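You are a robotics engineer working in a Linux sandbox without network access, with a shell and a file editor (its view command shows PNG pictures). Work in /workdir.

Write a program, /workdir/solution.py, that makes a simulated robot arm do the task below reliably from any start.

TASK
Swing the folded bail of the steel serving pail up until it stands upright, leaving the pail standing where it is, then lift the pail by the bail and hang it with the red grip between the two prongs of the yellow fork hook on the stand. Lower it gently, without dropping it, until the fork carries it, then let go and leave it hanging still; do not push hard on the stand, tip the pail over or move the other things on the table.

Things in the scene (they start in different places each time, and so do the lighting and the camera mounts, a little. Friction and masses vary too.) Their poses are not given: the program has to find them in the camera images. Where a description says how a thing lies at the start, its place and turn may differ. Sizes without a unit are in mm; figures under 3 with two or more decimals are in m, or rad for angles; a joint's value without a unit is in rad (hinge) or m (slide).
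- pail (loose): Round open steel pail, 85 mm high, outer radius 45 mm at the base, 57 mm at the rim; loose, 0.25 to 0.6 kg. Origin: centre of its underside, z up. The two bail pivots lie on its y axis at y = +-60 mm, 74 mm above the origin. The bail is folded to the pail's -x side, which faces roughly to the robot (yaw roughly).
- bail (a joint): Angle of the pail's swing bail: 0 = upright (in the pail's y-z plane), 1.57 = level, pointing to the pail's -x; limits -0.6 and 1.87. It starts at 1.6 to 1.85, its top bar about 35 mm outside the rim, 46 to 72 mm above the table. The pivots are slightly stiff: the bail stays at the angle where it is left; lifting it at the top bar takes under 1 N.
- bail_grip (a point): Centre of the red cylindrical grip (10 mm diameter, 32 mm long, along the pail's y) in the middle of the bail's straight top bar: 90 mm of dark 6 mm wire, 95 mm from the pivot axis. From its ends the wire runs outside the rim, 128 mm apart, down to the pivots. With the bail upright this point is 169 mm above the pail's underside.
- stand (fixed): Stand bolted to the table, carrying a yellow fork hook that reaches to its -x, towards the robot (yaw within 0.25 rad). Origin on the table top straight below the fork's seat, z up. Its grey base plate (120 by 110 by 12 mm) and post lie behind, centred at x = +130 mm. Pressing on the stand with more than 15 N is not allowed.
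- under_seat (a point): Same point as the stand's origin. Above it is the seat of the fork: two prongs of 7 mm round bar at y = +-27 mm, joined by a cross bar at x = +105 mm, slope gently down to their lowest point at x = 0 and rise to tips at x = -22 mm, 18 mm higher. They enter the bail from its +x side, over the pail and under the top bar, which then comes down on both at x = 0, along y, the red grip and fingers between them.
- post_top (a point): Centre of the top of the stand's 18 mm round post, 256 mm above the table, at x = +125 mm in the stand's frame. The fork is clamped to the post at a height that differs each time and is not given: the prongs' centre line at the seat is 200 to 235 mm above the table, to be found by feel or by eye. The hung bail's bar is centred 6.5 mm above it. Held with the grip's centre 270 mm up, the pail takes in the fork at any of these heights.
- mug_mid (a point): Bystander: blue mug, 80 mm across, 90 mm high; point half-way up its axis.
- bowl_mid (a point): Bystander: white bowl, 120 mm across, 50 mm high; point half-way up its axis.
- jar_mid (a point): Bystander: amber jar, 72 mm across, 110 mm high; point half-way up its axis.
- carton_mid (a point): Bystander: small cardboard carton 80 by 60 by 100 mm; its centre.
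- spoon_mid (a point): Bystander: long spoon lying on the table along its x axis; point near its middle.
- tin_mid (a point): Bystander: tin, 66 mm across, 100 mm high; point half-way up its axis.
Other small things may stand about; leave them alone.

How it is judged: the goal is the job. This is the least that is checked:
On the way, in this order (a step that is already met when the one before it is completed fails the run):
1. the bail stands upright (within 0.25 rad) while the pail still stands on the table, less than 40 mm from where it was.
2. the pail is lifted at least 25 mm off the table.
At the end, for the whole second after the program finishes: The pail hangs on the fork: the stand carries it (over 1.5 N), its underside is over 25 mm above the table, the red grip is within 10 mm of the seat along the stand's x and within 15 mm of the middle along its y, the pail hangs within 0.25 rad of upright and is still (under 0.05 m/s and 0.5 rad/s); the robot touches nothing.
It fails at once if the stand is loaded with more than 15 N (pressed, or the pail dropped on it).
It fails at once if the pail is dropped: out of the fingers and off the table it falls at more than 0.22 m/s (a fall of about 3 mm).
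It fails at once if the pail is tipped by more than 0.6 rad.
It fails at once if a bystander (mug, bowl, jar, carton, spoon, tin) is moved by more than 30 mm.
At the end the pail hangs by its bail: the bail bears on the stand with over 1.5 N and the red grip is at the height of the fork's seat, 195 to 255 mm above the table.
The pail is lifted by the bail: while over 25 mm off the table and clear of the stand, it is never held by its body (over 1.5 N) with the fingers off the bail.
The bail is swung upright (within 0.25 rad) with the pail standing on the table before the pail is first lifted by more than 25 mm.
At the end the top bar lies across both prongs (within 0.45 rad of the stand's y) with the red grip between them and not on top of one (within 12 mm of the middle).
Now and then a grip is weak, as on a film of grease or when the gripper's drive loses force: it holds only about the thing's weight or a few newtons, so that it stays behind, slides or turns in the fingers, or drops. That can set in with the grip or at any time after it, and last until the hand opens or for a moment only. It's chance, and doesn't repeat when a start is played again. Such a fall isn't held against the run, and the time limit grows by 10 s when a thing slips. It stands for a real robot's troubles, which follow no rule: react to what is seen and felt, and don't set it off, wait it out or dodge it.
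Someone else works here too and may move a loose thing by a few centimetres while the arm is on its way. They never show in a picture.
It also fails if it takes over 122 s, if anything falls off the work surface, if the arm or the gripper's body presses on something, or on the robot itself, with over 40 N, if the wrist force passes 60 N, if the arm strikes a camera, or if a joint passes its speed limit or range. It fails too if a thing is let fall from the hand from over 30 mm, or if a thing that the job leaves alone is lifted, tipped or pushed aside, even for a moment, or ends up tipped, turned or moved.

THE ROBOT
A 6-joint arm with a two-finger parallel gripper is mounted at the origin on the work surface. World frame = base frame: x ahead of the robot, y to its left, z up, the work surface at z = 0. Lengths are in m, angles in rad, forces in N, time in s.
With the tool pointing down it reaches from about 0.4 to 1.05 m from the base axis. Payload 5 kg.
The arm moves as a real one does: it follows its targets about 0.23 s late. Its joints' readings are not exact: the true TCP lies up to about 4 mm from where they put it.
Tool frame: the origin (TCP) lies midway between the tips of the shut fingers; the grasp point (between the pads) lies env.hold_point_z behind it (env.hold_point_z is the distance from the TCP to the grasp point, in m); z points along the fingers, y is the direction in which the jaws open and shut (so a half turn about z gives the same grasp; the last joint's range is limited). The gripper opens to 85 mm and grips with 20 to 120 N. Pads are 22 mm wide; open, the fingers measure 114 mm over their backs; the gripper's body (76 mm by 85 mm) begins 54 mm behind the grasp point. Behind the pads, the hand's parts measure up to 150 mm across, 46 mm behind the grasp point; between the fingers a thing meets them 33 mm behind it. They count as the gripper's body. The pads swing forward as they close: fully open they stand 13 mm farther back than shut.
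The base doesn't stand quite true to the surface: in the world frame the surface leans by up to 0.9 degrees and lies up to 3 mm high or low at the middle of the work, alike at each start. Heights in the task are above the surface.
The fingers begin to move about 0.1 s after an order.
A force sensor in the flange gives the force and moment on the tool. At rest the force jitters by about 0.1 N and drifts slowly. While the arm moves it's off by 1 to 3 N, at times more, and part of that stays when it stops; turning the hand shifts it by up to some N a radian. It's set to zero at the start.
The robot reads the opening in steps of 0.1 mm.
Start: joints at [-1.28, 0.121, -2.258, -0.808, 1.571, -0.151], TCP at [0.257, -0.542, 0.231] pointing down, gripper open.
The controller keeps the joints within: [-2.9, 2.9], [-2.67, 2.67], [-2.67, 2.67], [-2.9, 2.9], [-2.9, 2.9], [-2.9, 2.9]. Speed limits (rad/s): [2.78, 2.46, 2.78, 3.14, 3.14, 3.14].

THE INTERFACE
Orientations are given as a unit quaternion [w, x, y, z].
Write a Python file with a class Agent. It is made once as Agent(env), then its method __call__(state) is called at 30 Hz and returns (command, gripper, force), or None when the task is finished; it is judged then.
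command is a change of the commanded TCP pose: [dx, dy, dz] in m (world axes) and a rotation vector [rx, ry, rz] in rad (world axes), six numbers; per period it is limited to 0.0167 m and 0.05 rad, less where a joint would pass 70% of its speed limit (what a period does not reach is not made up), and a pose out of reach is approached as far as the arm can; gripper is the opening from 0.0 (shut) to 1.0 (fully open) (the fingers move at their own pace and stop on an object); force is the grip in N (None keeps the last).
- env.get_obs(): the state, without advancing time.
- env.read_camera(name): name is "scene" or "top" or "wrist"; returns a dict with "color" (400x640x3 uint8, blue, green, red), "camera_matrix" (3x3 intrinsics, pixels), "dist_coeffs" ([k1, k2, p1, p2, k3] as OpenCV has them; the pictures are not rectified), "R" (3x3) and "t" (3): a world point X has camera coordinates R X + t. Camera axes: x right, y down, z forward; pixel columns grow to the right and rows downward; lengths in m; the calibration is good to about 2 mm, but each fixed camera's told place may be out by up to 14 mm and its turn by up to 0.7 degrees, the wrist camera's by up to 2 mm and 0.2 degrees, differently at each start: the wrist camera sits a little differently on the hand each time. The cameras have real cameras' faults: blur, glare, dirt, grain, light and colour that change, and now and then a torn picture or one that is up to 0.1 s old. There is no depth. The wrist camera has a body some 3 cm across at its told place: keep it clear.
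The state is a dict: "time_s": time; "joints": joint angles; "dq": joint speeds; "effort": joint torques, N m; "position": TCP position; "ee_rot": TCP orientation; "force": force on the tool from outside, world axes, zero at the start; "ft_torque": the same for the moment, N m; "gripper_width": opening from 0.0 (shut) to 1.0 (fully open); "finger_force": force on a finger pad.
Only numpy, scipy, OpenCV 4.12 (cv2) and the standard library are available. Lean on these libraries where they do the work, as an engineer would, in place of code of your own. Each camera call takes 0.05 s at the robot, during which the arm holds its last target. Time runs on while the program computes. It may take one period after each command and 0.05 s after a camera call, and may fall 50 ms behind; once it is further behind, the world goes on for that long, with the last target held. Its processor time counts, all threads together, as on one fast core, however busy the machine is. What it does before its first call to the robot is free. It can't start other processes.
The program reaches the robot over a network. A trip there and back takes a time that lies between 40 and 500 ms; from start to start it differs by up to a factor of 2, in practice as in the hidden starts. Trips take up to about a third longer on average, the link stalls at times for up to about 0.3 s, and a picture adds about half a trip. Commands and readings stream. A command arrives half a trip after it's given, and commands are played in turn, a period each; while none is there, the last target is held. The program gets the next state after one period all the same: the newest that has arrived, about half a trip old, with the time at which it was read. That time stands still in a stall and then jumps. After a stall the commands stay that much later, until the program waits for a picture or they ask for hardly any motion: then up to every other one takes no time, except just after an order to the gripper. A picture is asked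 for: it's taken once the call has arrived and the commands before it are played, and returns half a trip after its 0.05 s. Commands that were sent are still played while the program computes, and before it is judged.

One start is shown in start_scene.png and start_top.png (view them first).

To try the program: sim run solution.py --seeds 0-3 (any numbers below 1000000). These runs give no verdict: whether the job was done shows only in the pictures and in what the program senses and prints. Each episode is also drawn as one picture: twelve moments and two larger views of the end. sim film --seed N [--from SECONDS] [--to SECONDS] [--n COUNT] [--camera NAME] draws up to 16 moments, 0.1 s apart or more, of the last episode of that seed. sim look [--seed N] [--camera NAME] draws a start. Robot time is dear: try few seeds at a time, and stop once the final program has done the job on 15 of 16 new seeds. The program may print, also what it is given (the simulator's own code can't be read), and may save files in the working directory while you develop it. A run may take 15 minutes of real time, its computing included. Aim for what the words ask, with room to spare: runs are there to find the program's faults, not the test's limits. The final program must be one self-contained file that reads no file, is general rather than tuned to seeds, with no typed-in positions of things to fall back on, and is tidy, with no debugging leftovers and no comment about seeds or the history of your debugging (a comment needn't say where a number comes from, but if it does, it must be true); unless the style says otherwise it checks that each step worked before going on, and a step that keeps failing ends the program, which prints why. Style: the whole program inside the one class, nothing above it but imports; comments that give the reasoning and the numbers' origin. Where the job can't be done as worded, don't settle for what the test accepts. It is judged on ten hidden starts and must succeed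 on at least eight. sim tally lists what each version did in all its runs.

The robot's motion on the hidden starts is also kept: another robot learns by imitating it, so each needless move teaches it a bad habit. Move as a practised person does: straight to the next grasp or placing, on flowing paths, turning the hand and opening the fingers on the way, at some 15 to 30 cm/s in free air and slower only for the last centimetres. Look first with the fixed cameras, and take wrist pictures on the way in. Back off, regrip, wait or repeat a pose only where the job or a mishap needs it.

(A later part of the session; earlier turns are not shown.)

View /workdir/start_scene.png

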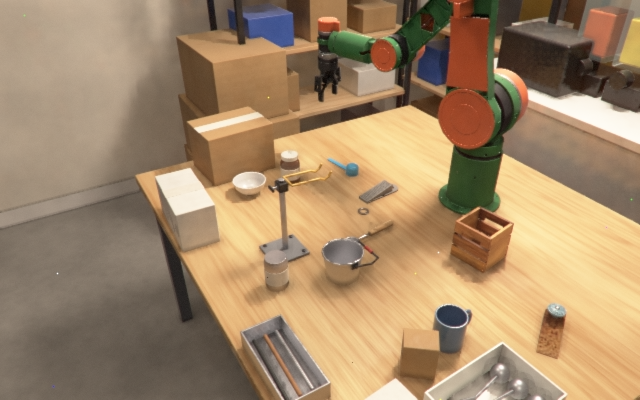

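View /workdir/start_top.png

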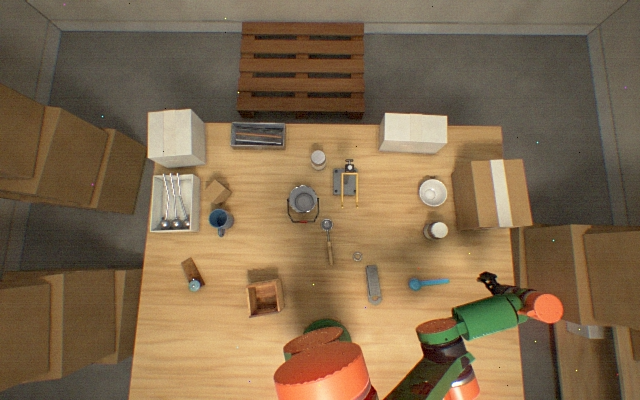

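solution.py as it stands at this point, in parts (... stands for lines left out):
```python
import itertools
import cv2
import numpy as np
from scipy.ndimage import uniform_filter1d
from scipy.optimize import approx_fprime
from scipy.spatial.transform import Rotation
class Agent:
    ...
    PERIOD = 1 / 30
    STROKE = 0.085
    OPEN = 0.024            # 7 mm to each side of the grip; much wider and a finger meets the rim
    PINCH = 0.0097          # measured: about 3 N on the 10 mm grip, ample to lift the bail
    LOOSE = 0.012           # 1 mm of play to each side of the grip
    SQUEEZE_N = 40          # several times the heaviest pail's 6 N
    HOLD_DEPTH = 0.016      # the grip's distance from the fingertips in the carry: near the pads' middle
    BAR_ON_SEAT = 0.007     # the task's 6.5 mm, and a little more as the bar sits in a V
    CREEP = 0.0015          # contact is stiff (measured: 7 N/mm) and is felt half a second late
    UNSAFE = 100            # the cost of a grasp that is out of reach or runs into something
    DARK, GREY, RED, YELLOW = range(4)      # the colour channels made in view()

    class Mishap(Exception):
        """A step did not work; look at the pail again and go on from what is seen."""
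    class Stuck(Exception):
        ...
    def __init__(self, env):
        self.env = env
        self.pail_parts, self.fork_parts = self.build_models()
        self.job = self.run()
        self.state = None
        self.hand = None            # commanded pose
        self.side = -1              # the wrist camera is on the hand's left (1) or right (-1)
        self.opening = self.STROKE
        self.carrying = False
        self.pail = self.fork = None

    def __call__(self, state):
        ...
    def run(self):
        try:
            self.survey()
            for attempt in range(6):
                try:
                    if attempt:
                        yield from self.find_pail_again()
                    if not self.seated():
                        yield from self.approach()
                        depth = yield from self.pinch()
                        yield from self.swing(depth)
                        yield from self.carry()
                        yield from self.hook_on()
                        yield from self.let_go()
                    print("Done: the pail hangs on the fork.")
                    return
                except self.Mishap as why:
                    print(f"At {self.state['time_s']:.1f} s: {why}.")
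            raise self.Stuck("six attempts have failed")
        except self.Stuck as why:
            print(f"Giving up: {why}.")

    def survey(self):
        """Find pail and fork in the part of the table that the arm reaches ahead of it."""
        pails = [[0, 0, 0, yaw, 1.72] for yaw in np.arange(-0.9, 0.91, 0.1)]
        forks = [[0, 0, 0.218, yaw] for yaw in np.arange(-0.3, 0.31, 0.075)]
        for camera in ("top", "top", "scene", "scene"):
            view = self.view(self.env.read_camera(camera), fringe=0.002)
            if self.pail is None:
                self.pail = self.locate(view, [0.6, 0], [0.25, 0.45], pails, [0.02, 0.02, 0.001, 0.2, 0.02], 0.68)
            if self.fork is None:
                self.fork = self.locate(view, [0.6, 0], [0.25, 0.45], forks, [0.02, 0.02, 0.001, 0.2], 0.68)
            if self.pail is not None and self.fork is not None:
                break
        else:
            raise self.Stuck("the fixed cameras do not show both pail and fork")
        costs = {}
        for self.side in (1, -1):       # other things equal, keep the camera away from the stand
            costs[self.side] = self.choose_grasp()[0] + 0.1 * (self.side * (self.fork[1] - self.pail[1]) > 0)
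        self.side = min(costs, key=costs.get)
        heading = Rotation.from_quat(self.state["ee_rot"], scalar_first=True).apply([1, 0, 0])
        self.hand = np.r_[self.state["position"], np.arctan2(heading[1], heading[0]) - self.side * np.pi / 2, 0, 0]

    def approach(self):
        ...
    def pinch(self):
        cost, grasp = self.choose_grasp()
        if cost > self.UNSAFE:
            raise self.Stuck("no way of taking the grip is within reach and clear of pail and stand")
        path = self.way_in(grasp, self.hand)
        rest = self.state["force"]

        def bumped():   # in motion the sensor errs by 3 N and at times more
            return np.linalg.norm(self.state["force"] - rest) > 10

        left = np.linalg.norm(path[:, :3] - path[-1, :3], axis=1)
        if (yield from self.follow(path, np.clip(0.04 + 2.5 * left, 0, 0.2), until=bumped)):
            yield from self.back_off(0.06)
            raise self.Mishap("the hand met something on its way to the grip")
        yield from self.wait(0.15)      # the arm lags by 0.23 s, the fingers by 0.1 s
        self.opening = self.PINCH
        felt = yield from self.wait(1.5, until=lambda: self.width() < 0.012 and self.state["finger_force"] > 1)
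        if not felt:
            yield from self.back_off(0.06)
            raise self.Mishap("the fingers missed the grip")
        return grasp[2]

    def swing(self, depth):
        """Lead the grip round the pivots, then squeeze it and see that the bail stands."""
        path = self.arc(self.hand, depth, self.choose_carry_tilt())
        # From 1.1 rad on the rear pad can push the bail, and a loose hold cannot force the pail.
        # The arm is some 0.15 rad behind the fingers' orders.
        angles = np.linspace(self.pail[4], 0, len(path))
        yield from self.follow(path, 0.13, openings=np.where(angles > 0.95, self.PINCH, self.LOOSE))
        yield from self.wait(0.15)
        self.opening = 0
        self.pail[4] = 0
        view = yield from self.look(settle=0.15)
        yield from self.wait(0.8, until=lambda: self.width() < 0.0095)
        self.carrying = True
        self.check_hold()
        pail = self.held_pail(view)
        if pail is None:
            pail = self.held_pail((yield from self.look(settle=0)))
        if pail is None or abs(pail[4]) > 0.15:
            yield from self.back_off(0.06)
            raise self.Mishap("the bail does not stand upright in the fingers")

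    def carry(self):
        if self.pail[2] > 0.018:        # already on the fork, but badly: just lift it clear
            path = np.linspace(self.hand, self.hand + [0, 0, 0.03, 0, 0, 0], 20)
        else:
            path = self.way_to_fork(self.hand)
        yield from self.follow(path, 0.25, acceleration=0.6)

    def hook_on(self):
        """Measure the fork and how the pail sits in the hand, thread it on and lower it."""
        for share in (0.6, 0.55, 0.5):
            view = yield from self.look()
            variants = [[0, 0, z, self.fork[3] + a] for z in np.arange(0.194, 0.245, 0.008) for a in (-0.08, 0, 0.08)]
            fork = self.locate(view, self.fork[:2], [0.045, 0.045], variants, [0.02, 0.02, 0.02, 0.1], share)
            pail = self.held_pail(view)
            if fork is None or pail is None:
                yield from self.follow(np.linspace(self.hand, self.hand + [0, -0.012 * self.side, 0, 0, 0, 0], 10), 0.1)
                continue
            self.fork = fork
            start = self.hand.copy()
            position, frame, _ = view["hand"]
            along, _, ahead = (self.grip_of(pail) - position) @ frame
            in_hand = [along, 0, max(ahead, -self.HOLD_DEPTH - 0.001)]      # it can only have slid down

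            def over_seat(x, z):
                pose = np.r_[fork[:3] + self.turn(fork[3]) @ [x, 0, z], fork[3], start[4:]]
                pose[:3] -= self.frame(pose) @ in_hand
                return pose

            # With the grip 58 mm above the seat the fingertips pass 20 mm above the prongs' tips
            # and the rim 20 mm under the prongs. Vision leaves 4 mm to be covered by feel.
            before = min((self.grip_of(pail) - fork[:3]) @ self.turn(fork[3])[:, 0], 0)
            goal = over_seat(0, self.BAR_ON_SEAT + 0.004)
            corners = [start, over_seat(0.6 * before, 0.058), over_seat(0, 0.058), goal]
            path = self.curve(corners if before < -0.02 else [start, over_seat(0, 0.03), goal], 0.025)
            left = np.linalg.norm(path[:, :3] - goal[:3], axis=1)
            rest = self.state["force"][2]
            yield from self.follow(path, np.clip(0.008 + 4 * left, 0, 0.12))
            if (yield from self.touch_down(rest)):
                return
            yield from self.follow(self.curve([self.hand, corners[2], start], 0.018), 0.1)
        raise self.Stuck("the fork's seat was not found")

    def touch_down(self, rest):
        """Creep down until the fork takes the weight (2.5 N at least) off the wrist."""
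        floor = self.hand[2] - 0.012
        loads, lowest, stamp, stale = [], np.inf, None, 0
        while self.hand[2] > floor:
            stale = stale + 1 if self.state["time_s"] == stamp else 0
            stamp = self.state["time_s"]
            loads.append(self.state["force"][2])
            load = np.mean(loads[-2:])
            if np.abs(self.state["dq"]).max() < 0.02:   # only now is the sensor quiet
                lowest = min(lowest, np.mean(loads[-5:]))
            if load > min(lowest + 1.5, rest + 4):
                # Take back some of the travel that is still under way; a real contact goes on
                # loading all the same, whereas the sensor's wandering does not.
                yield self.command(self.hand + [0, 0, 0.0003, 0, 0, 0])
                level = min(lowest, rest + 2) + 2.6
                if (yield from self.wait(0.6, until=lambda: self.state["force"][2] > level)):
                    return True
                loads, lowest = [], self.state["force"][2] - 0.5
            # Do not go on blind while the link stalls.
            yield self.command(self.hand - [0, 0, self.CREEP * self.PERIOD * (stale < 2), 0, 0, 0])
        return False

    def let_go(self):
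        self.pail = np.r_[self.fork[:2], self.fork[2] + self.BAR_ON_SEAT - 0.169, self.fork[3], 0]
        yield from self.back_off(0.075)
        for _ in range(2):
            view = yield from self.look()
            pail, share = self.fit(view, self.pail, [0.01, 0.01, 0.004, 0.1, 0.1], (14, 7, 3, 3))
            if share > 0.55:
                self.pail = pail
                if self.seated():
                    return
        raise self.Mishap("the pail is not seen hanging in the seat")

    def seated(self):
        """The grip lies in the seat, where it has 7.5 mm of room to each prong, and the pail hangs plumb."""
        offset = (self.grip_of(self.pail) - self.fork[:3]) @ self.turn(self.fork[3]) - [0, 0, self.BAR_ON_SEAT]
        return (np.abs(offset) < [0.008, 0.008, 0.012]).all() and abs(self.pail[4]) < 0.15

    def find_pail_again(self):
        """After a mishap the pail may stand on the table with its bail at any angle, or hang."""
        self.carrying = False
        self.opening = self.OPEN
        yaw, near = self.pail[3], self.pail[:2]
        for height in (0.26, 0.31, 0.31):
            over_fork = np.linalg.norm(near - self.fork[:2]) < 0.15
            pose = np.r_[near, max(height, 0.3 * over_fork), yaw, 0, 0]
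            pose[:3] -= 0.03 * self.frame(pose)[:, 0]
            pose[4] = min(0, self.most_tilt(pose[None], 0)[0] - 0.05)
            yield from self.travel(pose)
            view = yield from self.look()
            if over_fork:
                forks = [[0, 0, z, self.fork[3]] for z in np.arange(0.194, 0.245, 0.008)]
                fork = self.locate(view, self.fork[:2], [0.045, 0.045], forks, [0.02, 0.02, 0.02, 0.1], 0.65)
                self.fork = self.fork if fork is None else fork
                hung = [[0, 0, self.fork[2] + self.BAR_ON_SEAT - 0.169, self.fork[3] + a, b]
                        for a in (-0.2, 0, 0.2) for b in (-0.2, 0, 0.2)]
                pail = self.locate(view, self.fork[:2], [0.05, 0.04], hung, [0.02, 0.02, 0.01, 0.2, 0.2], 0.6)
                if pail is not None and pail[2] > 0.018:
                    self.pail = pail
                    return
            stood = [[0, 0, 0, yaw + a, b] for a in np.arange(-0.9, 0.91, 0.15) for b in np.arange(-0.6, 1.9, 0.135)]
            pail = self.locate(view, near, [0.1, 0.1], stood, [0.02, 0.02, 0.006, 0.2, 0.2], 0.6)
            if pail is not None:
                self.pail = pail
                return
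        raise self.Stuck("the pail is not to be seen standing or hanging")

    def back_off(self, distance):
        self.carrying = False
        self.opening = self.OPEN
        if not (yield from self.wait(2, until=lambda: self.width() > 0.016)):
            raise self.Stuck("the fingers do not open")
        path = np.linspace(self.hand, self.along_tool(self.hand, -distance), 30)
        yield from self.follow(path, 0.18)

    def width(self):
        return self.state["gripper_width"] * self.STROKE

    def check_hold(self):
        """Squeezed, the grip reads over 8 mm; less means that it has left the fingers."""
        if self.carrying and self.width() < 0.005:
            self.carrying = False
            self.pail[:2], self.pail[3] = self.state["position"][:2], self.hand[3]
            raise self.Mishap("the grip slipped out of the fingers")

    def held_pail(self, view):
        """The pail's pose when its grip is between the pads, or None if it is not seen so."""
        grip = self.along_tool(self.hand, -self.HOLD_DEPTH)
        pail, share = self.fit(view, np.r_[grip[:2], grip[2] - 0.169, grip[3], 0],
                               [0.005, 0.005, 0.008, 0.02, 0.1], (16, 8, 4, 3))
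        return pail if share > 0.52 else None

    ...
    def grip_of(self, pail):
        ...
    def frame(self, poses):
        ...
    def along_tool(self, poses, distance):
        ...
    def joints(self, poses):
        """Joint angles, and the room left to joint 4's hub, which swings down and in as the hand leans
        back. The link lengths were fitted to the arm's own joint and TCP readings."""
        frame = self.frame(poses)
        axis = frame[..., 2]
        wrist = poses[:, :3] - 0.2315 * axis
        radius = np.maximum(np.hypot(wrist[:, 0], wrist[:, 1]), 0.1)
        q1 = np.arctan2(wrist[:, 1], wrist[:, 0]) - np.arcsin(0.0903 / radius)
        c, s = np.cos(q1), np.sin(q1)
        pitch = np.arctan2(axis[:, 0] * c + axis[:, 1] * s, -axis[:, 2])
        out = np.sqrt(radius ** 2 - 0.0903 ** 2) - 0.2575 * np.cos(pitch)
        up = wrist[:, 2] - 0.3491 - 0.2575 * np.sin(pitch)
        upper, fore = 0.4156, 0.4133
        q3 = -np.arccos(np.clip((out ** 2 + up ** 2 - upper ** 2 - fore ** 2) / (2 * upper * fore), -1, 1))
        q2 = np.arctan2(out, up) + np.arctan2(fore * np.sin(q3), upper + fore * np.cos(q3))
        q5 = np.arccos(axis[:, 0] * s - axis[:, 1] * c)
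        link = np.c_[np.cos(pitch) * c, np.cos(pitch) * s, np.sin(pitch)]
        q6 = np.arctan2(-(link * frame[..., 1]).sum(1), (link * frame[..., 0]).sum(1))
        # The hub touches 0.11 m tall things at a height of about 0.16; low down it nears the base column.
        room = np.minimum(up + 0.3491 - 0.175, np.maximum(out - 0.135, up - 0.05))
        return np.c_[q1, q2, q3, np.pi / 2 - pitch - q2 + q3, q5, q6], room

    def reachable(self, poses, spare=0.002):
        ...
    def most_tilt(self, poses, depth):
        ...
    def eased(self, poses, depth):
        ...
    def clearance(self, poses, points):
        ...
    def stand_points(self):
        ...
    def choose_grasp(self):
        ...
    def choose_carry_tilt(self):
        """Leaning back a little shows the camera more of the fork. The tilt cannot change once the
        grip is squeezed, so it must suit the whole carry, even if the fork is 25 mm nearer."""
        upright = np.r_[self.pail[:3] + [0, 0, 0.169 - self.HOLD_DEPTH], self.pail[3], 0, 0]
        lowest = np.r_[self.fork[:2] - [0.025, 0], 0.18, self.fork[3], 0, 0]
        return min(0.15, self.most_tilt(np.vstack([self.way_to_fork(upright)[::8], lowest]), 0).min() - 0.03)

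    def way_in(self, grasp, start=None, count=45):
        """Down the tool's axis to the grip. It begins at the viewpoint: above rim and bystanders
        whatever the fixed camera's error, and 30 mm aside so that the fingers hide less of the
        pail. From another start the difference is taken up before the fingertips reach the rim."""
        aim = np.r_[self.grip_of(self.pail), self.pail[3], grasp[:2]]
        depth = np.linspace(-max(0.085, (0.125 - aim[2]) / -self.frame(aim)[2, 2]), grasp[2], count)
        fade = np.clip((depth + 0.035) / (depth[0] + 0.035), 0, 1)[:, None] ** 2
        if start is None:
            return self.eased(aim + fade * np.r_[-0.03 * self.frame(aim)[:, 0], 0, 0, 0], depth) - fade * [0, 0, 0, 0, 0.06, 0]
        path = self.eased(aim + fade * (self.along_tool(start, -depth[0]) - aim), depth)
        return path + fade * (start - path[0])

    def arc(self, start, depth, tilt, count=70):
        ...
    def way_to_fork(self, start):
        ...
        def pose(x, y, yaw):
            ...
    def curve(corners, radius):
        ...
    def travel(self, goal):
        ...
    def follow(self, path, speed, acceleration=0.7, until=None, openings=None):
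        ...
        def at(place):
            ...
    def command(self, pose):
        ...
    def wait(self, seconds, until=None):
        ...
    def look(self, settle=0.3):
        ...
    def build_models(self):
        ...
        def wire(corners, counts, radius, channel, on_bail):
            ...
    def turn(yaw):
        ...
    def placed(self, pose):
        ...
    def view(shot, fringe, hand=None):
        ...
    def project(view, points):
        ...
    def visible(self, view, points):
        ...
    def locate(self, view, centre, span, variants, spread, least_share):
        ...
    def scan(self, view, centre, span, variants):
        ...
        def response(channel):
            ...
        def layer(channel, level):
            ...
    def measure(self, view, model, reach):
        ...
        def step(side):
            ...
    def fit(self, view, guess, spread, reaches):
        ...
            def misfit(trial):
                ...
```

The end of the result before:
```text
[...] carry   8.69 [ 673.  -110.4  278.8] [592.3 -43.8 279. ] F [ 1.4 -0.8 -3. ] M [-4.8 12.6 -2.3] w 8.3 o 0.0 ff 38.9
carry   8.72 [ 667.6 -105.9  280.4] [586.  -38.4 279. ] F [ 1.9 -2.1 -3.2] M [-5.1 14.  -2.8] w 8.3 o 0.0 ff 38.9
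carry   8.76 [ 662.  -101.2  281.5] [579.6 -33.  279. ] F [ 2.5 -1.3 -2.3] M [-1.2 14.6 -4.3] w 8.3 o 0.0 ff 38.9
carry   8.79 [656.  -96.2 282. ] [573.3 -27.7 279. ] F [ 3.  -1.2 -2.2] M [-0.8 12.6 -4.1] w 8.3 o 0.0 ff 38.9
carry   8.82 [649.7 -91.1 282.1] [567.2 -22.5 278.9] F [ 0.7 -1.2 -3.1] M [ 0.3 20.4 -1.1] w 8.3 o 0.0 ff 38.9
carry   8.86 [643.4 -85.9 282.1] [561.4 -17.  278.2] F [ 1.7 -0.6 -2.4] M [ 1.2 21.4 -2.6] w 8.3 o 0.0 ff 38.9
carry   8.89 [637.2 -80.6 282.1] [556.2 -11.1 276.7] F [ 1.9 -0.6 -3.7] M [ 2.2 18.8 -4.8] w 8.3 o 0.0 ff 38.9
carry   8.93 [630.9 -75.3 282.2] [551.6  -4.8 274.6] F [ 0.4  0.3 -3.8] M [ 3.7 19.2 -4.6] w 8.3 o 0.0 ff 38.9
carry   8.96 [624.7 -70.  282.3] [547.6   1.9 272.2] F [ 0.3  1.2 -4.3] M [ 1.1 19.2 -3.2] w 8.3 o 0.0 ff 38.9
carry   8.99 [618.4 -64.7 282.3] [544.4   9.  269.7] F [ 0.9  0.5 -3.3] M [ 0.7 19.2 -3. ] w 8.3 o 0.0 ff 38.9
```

```bash
cd /workdir && cp solution.py v4.py && python3 - <<'E'
exec(open('ed.py').read())
rep('''                    if not self.seated():
                        yield from self.approach()''','''                    if self.seated():       # it has slipped into the seat
                        yield from self.await_rest()
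                    else:
                        yield from self.approach()''')
rep('''        costs = {}
        for self.side in (1, -1):       # other things equal, keep the camera away from the stand
            costs[self.side] = self.choose_grasp()[0] + 0.1 * (self.side * (self.fork[1] - self.pail[1]) > 0)
''','''        costs = {}
        for side in (1, -1):            # other things equal, keep the camera away from the stand
            self.side = side
            costs[side] = self.choose_grasp()[0] + 0.1 * (side * (self.fork[1] - self.pail[1]) > 0)
''')
rep('''        yield from self.wait(0.15)
        self.opening = 0
''','''        yield from self.wait(0.25)      # squeezing while the hand still sinks would press the pail down
        self.opening = 0
''')
rep('''            if fork is None or pail is None:
                yield from self.follow(np.linspace(self.hand, self.hand + [0, -0.012 * self.side, 0, 0, 0, 0], 10), 0.1)
''','''            if fork is None or pail is None:        # a step aside gets away from glare and dirt
                aside = self.hand + [0, -0.012 * self.side, 0, 0, 0, 0]
                yield from self.follow(np.linspace(self.hand, aside, 10), 0.1)
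''')
rep('''            corners = [start, over_seat(0.6 * before, 0.058), over_seat(0, 0.058), goal]
            path = self.curve(corners if before < -0.02 else [start, over_seat(0, 0.03), goal], 0.025)
''','''            via = [over_seat(0.6 * before, 0.058), over_seat(0, 0.058)] if before < -0.02 else [over_seat(0, 0.03)]
            path = self.curve([start, *via, goal], 0.025)
''')
rep('''            yield from self.follow(self.curve([self.hand, corners[2], start], 0.018), 0.1)
''','''            yield from self.follow(self.curve([self.hand, *via[::-1], start], 0.025), 0.1)
''')
rep('''        while self.hand[2] > floor:
''','''        while self.hand[2] > floor:
            self.check_hold()
''')
cut('''    def let_go(self):''','''    def seated(self):''','''    def let_go(self):
        self.pail = np.r_[self.fork[:2], self.fork[2] + self.BAR_ON_SEAT - self.GRIP_HEIGHT, self.fork[3], 0]
        yield from self.back_off(0.075)
        for _ in range(2):
            pail = self.hung_pail((yield from self.look()))
            if pail is not None:
                self.pail = pail
                if self.seated():
                    return
        raise self.Mishap("the pail is not seen hanging in the seat")

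    def await_rest(self):
        """A pail that fell into the seat swings. At the 0.5 rad/s allowed its rim would wander
        by some 10 mm, so watch until four pictures running agree to 4 mm."""
        places = []
        for _ in range(30):
            pail = self.hung_pail((yield from self.look(settle=0.1)))
            places = [] if pail is None else places[-3:] + [pail[:2]]
            if len(places) == 4 and np.ptp(places, axis=0).max() < 0.004:
                return
        raise self.Mishap("the pail is not seen to come to rest")

    def hung_pail(self, view):
        """The pail's pose if it is seen about where it was last taken to hang, else None."""
        pail, share = self.fit(view, self.pail, [0.01, 0.01, 0.004, 0.1, 0.1], (14, 7, 3, 3))
        return pail if share > 0.55 else None

''')
rep('''    BAR_ON_SEAT = 0.007 ''','''    GRIP_HEIGHT = 0.169     # the task's: above the pail's underside when the bail is upright
    BAR_ON_SEAT = 0.007 ''')
rep("self.fork[2] + self.BAR_ON_SEAT - 0.169, self.fork[3] + a","self.fork[2] + self.BAR_ON_SEAT - self.GRIP_HEIGHT, self.fork[3] + a")
rep("grip[2] - 0.169,","grip[2] - self.GRIP_HEIGHT,")
rep("[0, 0, 0.169 - self.HOLD_DEPTH]","[0, 0, self.GRIP_HEIGHT - self.HOLD_DEPTH]")
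rep('''        if start is None:
            return self.eased(aim + fade * np.r_[-0.03 * self.frame(aim)[:, 0], 0, 0, 0], depth) - fade * [0, 0, 0, 0, 0.06, 0]
''','''        if start is None:       # leaning a little less than it could keeps the elbow off its limit on the way there
            path = self.eased(aim + fade * np.r_[-0.03 * self.frame(aim)[:, 0], 0, 0, 0], depth)
            return path - fade * [0, 0, 0, 0, 0.06, 0]
''')
rep('''        # The hub touches 0.11 m tall things at a height of about 0.16; low down it nears the base column.
''','''        # At 0.175 high the hub clears the tallest things (0.11); low down it also nears the base column.
''')
rep('''        for height in (0.26, 0.31, 0.31):
            over_fork = np.linalg.norm(near - self.fork[:2]) < 0.15
''','''        over_fork = np.linalg.norm(near - self.fork[:2]) < 0.15
        for height in (0.26, 0.31, 0.31):       # over an upright bail, then higher for a wider view
''')
rep('''        self.side = -1              # the wrist''','''        self.side = None            # the wrist''')
save()
E
awk 'length>120{print FILENAME": "FNR}' solution.py
cat > inj.py <<'E'

_Dev = Agent
class Agent(_Dev):
    t0=None;n=0;fired=False
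    def __call__(s,st):
        r=super().__call__(st)
        if r is None: return r
        tag,delay,dur,w=INJ
        if s.tag==tag and not s.fired:
            s.n+=1
            if s.n>delay*30: s.fired=True;s.left=int(dur*30);print('INJECT',INJ,st['time_s'])
        if s.fired and s.left>0:
            s.left-=1;return r[0],max(r[1],w/.085),r[2]
        return r
E
cat > gi.sh <<'E'
(cat solution.py wrap.py; echo "INJ=$2"; cat inj.py) > dev.py; sim run dev.py --seeds $1 > o.txt; cat o.txt
f=$(grep -o 'data/r_[0-9]*.pkl' o.txt | head -1); mv $f data/run_$1.pkl
E
bash gi.sh 110 "('carry',0,0.8,0.0102)"; bash gi.sh 111 "('carry',1.2,0.4,0.0104)"
```

```text
seed 110: ran (25.93 s, 0.35 s of it while the program computed)
  peaks (forces smoothed over 0.04 s; joint_speed as a share of its limit): {'wrist_N': 5.52, 'joint_speed': 0.31}
  printed:
    grasp 0.15 [0.45  0.    0.017] data/r_211849.pkl
    INJECT ('carry', 0, 0.8, 0.0102) 7.1083
    At 8.6 s: the grip slipped out of the fingers.
    grasp 0.0 [0.15  0.    0.017] data/r_211849.pkl
    Done: the pail hangs on the fork.
    data/r_211849.pkl appro 0.0 pinch 3.2 swing 5.1 carry 7.4 find_ 8.6 appro 10.3 pinch 11.6 swing 13.4 carry 14.4 hook_ 17.1 touch 19.6 let_g 22.7
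seed 110 drawn, picture: /workdir/pics/film_80_110.png
1 run
seed 111: ran (31.06 s, 0.34 s of it while the program computed)
  peaks (forces smoothed over 0.04 s; joint_speed as a share of its limit): {'wrist_N': 4.59, 'joint_speed': 0.46}
  printed:
    grasp 0.0 [0.3   0.    0.017] data/r_648922.pkl
    INJECT ('carry', 1.2, 0.4, 0.0104) 10.475
    At 11.4 s: the grip slipped out of the fingers.
    grasp 0.0 [0.15  0.    0.017] data/r_648922.pkl
    Done: the pail hangs on the fork.
    data/r_648922.pkl appro 0.0 pinch 4.5 swing 6.8 carry 9.3 find_ 11.4 appro 13.5 pinch 15.3 swing 17.4 carry 19.0 hook_ 21.4 touch 23.8 let_g 27.4
seed 111 drawn, picture: /workdir/pics/film_81_111.png
1 run
```

```bash
cd /workdir && python3 an.py 110 111
```

View /workdir/pics/film_81_111.png

View /workdir/m.png

```text
== seed 110 side -1
           0.0 [ 671.7 -133.1   -0.1  233.1 1721.5] 0.99 
           0.0 [589.1 232.  218.   90.9] 0.97 
  approach 3.2 [ 694.2 -135.1   -0.1  207.4 1710.9] 0.94 
  swing    7.4 [ 694.8 -134.7   -2.1  202.8   20.1] 0.81 inhand [ -0.3   0.7 -13.9]
  find_pai 10.3 [ 696.6 -135.7   -1.6  206.     6.7] 0.74 
  approach 11.6 [ 696.3 -135.6   -1.2  208.2    4.8] 0.93 
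  swing    14.4 [ 696.2 -134.8   -2.1  207.     0.9] 0.80 inhand [ -0.8  -0.  -15.3]
  hook_on  17.7 [612.8 231.8 215.6  98.4] 0.95 
  hook_on  17.7 [527.4 224.9  99.   85.1   0.7] 0.84 inhand [  0.2   0.1 -15.3]
  let_go   24.6 [614.1 232.5  53.6  96.5  11.6] 0.92 off [0.2 0.7 7. ]
  contact 3.5 mm below creep start, creep 3.2s base -3.9 peak +5.8
  pinch N [1.2 2.9 2.8 2.8 0.1 0.2 0.1] grasp att [array([0.4, 0. ])] carry [0.1 0. ] track [ 1.2 -0.5 -0.8]
== seed 111 side 1
           0.0 [ 553.6  226.2   -0.   148.1 1721.2] 0.99 
           0.0 [ 565.7 -152.6  218.   230. ] 0.97 
  approach 4.5 [ 549.4  241.6   -1.8  152.7 1651.6] 0.93 
  swing    9.3 [549.2 240.5  -2.7 138.8  18.7] 0.84 inhand [ -0.8  -1.6 -15.2]
  find_pai 13.5 [ 500.2  124.5   -4.2  207.4 -601.6] 0.89 
  approach 15.3 [ 500.2  123.9   -3.1  210.1 -598.3] 0.93 
  swing    19.0 [500.3 123.5  -3.  202.7  -8.5] 0.76 inhand [ -0.3   0.8 -16.1]
  hook_on  22.2 [ 560.1 -141.2  208.9  238.6] 1.00 
  hook_on  22.2 [ 504.3 -165.6  100.2  221.8   -4.4] 0.76 inhand [  0.9  -0.1 -16.6]
  let_go   29.6 [ 560.2 -142.2   45.4  238.4   -9.1] 0.78 off [ 0.8 -1.   5.5]
  contact 3.8 mm below creep start, creep 3.6s base -2.9 peak +6.3
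  pinch N [2.5 2.9 2.9 3.  0.8 0.1 0.1] grasp att [array([0.3, 0. ])] carry [0.1 0. ] track [ 2.2  0.6 -8.9]
```

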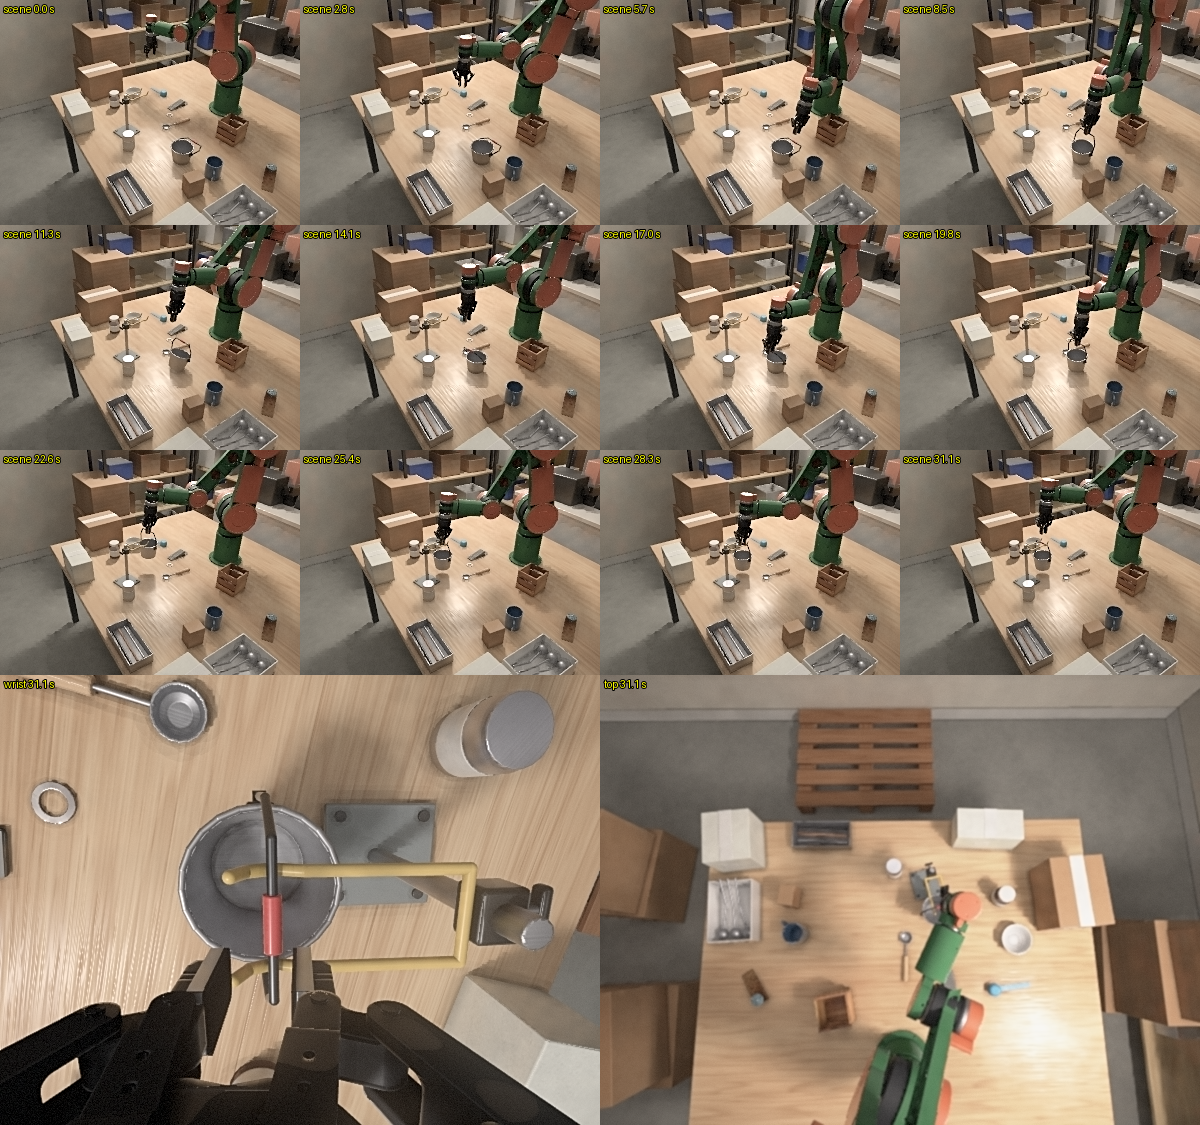

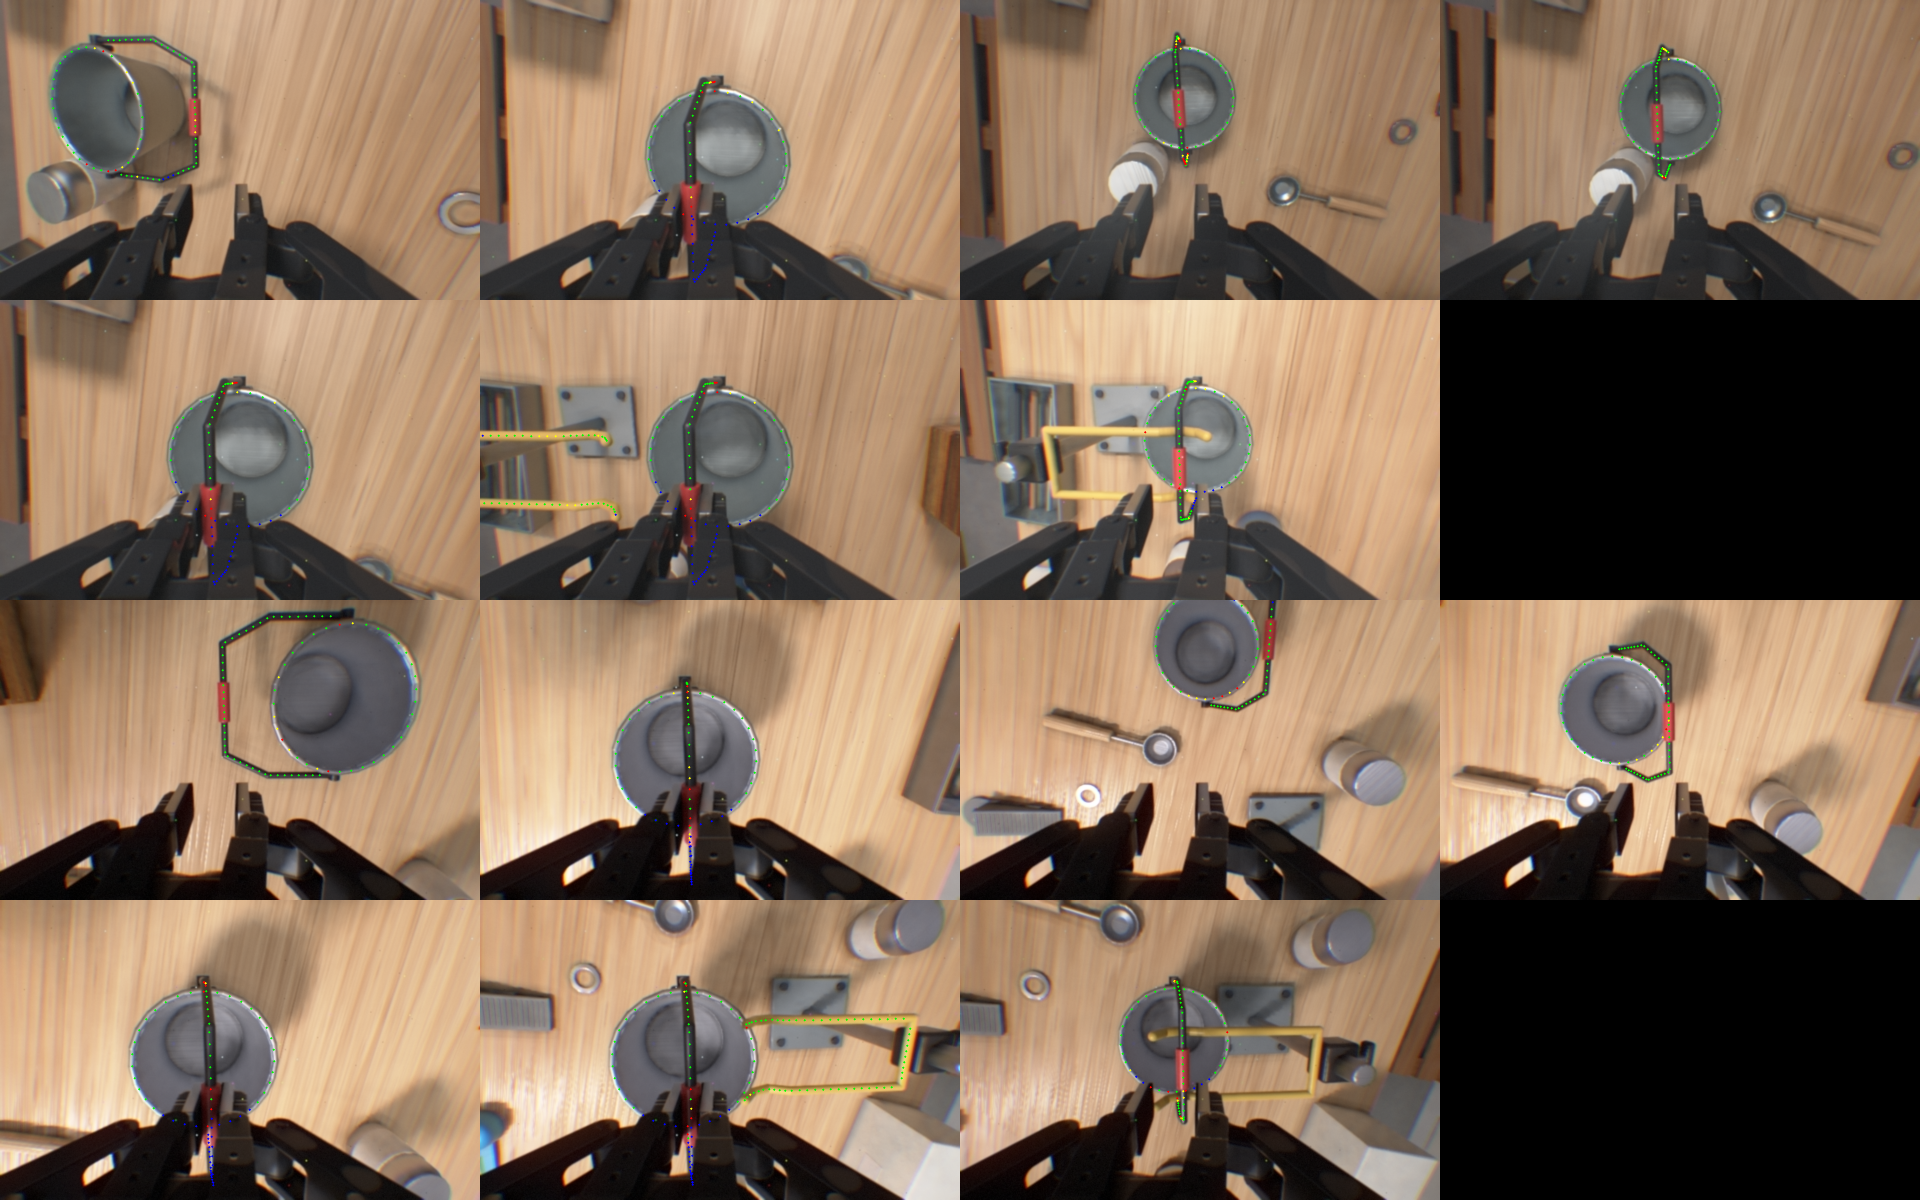

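```bash
cd /workdir && python3 - <<'E'
exec(open('ed.py').read())
cut('''        for height in (0.26, 0.31, 0.31):''','''    def back_off(''','''        stood = [[0, 0, 0, yaw + a, b] for a in np.arange(-0.9, 0.91, 0.15) for b in np.arange(-0.6, 1.9, 0.135)]
        spread = [0.02, 0.02, 0.006, 0.2, 0.2]
        for height, camera in ((0.26, "top"), (0.31, "scene"), (0.31, "top")):     # higher up the view is wider
            pose = np.r_[near, max(height, 0.3 * over_fork), yaw, 0, 0]
            pose[:3] -= 0.03 * self.frame(pose)[:, 0]
            pose[4] = min(0, self.most_tilt(pose[None], 0)[0] - 0.05)
            yield from self.travel(pose)
            view = yield from self.look()
            pail = self.pail_on_fork(view) if over_fork else None
            if pail is None:
                pail = self.locate(view, near, [0.1, 0.1], stood, spread, 0.6)
            if pail is None:
                fixed = self.view(self.env.read_camera(camera), fringe=0.002)
                pail = self.locate(fixed, near, [0.2, 0.2], stood, spread, 0.75)
            if pail is not None:
                self.pail = pail
                return
        raise self.Stuck("the pail is not to be seen standing or hanging")

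    def pail_on_fork(self, view):
        """Measure the fork afresh and look for a pail that hangs anywhere on it."""
        forks = [[0, 0, z, self.fork[3]] for z in np.arange(0.194, 0.245, 0.008)]
        fork = self.locate(view, self.fork[:2], [0.045, 0.045], forks, [0.02, 0.02, 0.02, 0.1], 0.65)
        if fork is not None:
            self.fork = fork
        hung = [[0, 0, self.fork[2] + self.BAR_ON_SEAT - self.GRIP_HEIGHT, self.fork[3] + a, b]
                for a in (-0.2, 0, 0.2) for b in (-0.2, 0, 0.2)]
        pail = self.locate(view, self.fork[:2], [0.05, 0.04], hung, [0.02, 0.02, 0.01, 0.2, 0.2], 0.6)
        return pail if pail is not None and pail[2] > self.ALOFT else None

''')
rep("if self.pail[2] > 0.018:        # already","if self.pail[2] > self.ALOFT:       # already")
rep('''    CREEP =''','''    ALOFT = 0.018           # a pail's underside is 0.037 high on the lowest fork; half of that
    CREEP =''')
save()
E
bash gi.sh 112 "('hook_on',1.4,0.5,0.0104)"; bash gi.sh 113 "('hook_on',0.9,0.14,0.0099)"; python3 an.py 112 113
```

```text
seed 112: ran (17.09 s, 0.15 s of it while the program computed)
  peaks (forces smoothed over 0.04 s; joint_speed as a share of its limit): {'wrist_N': 15.31, 'joint_speed': 0.27}
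  printed:
    grasp 0.0 [0.3   0.    0.017] data/r_409874.pkl
    INJECT ('hook_on', 1.4, 0.5, 0.0104) 13.2417
    Done: the pail hangs on the fork.
    data/r_409874.pkl appro 0.0 pinch 4.6 swing 6.4 carry 8.8 hook_ 11.5 touch 13.8 let_g 13.8
seed 112 drawn, picture: /workdir/pics/film_82_112.png
1 run
seed 113: stopped at 12.59 s: the force at the wrist passed 60 N (12.59 s, 0.14 s of it while the program computed)
  peaks (forces smoothed over 0.04 s; joint_speed as a share of its limit): {'wrist_N': 61.75, 'joint_speed': 0.43}
  printed:
    grasp 0.0 [0.3   0.    0.017] data/r_974629.pkl
    INJECT ('hook_on', 0.9, 0.14, 0.0099) 11.8167
seed 113 drawn, picture: /workdir/pics/film_83_113.png
1 run
== seed 112 side 1
           0.0 [ 634.4  227.7    0.  -308.5 1722. ] 1.00 
           0.0 [ 544.9 -145.8  218.  -137.3] 1.00 
  approach 4.6 [ 631.8  209.6   -0.2 -336.4 1780.6] 0.93 
  swing    8.8 [ 634.1  208.5   -2.2 -316.1   20.5] 0.90 inhand [ -0.    1.3 -13.9]
  hook_on  12.1 [ 543.5 -161.6  198.1 -110.6] 0.94 
  hook_on  12.1 [ 487.3 -135.8   97.4 -113.3   20. ] 0.88 inhand [  1.    1.7 -13.8]
  let_go   15.7 [ 546.4 -164.4   34.5 -104.7   11.8] 0.79 off [ 2.1 -2.4  5.4]
  contact -6.5 mm below creep start, creep 0.0s base 1.2 peak +15.8
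  pinch N [1.5 2.8 2.8 3.  0.2 0.1 0.1] grasp att [array([0.3, 0. ])] carry [0.1 0. ] track [ 1.2  0.3 -0.8]
== seed 113 side 1
           0.0 [ 608.9   88.5   -0.1  -92.1 1722.7] 1.00 
           0.0 [ 594.5  -74.7  218.  -170.9] 1.00 
  approach 3.9 [ 595.3   84.6   -1.9 -101.3 1777.2] 0.94 
  swing    8.4 [ 595.    84.1   -3.1 -121.1   23.1] 0.73 inhand [ -0.4  -1.7 -15.2]
  pinch N [1.3 2.9 2.9 3.1 1.9 0.1 0.1] grasp att [array([0.3, 0. ])] carry [0.1 0. ] track [ 4.3 47.7 -2.2]
```

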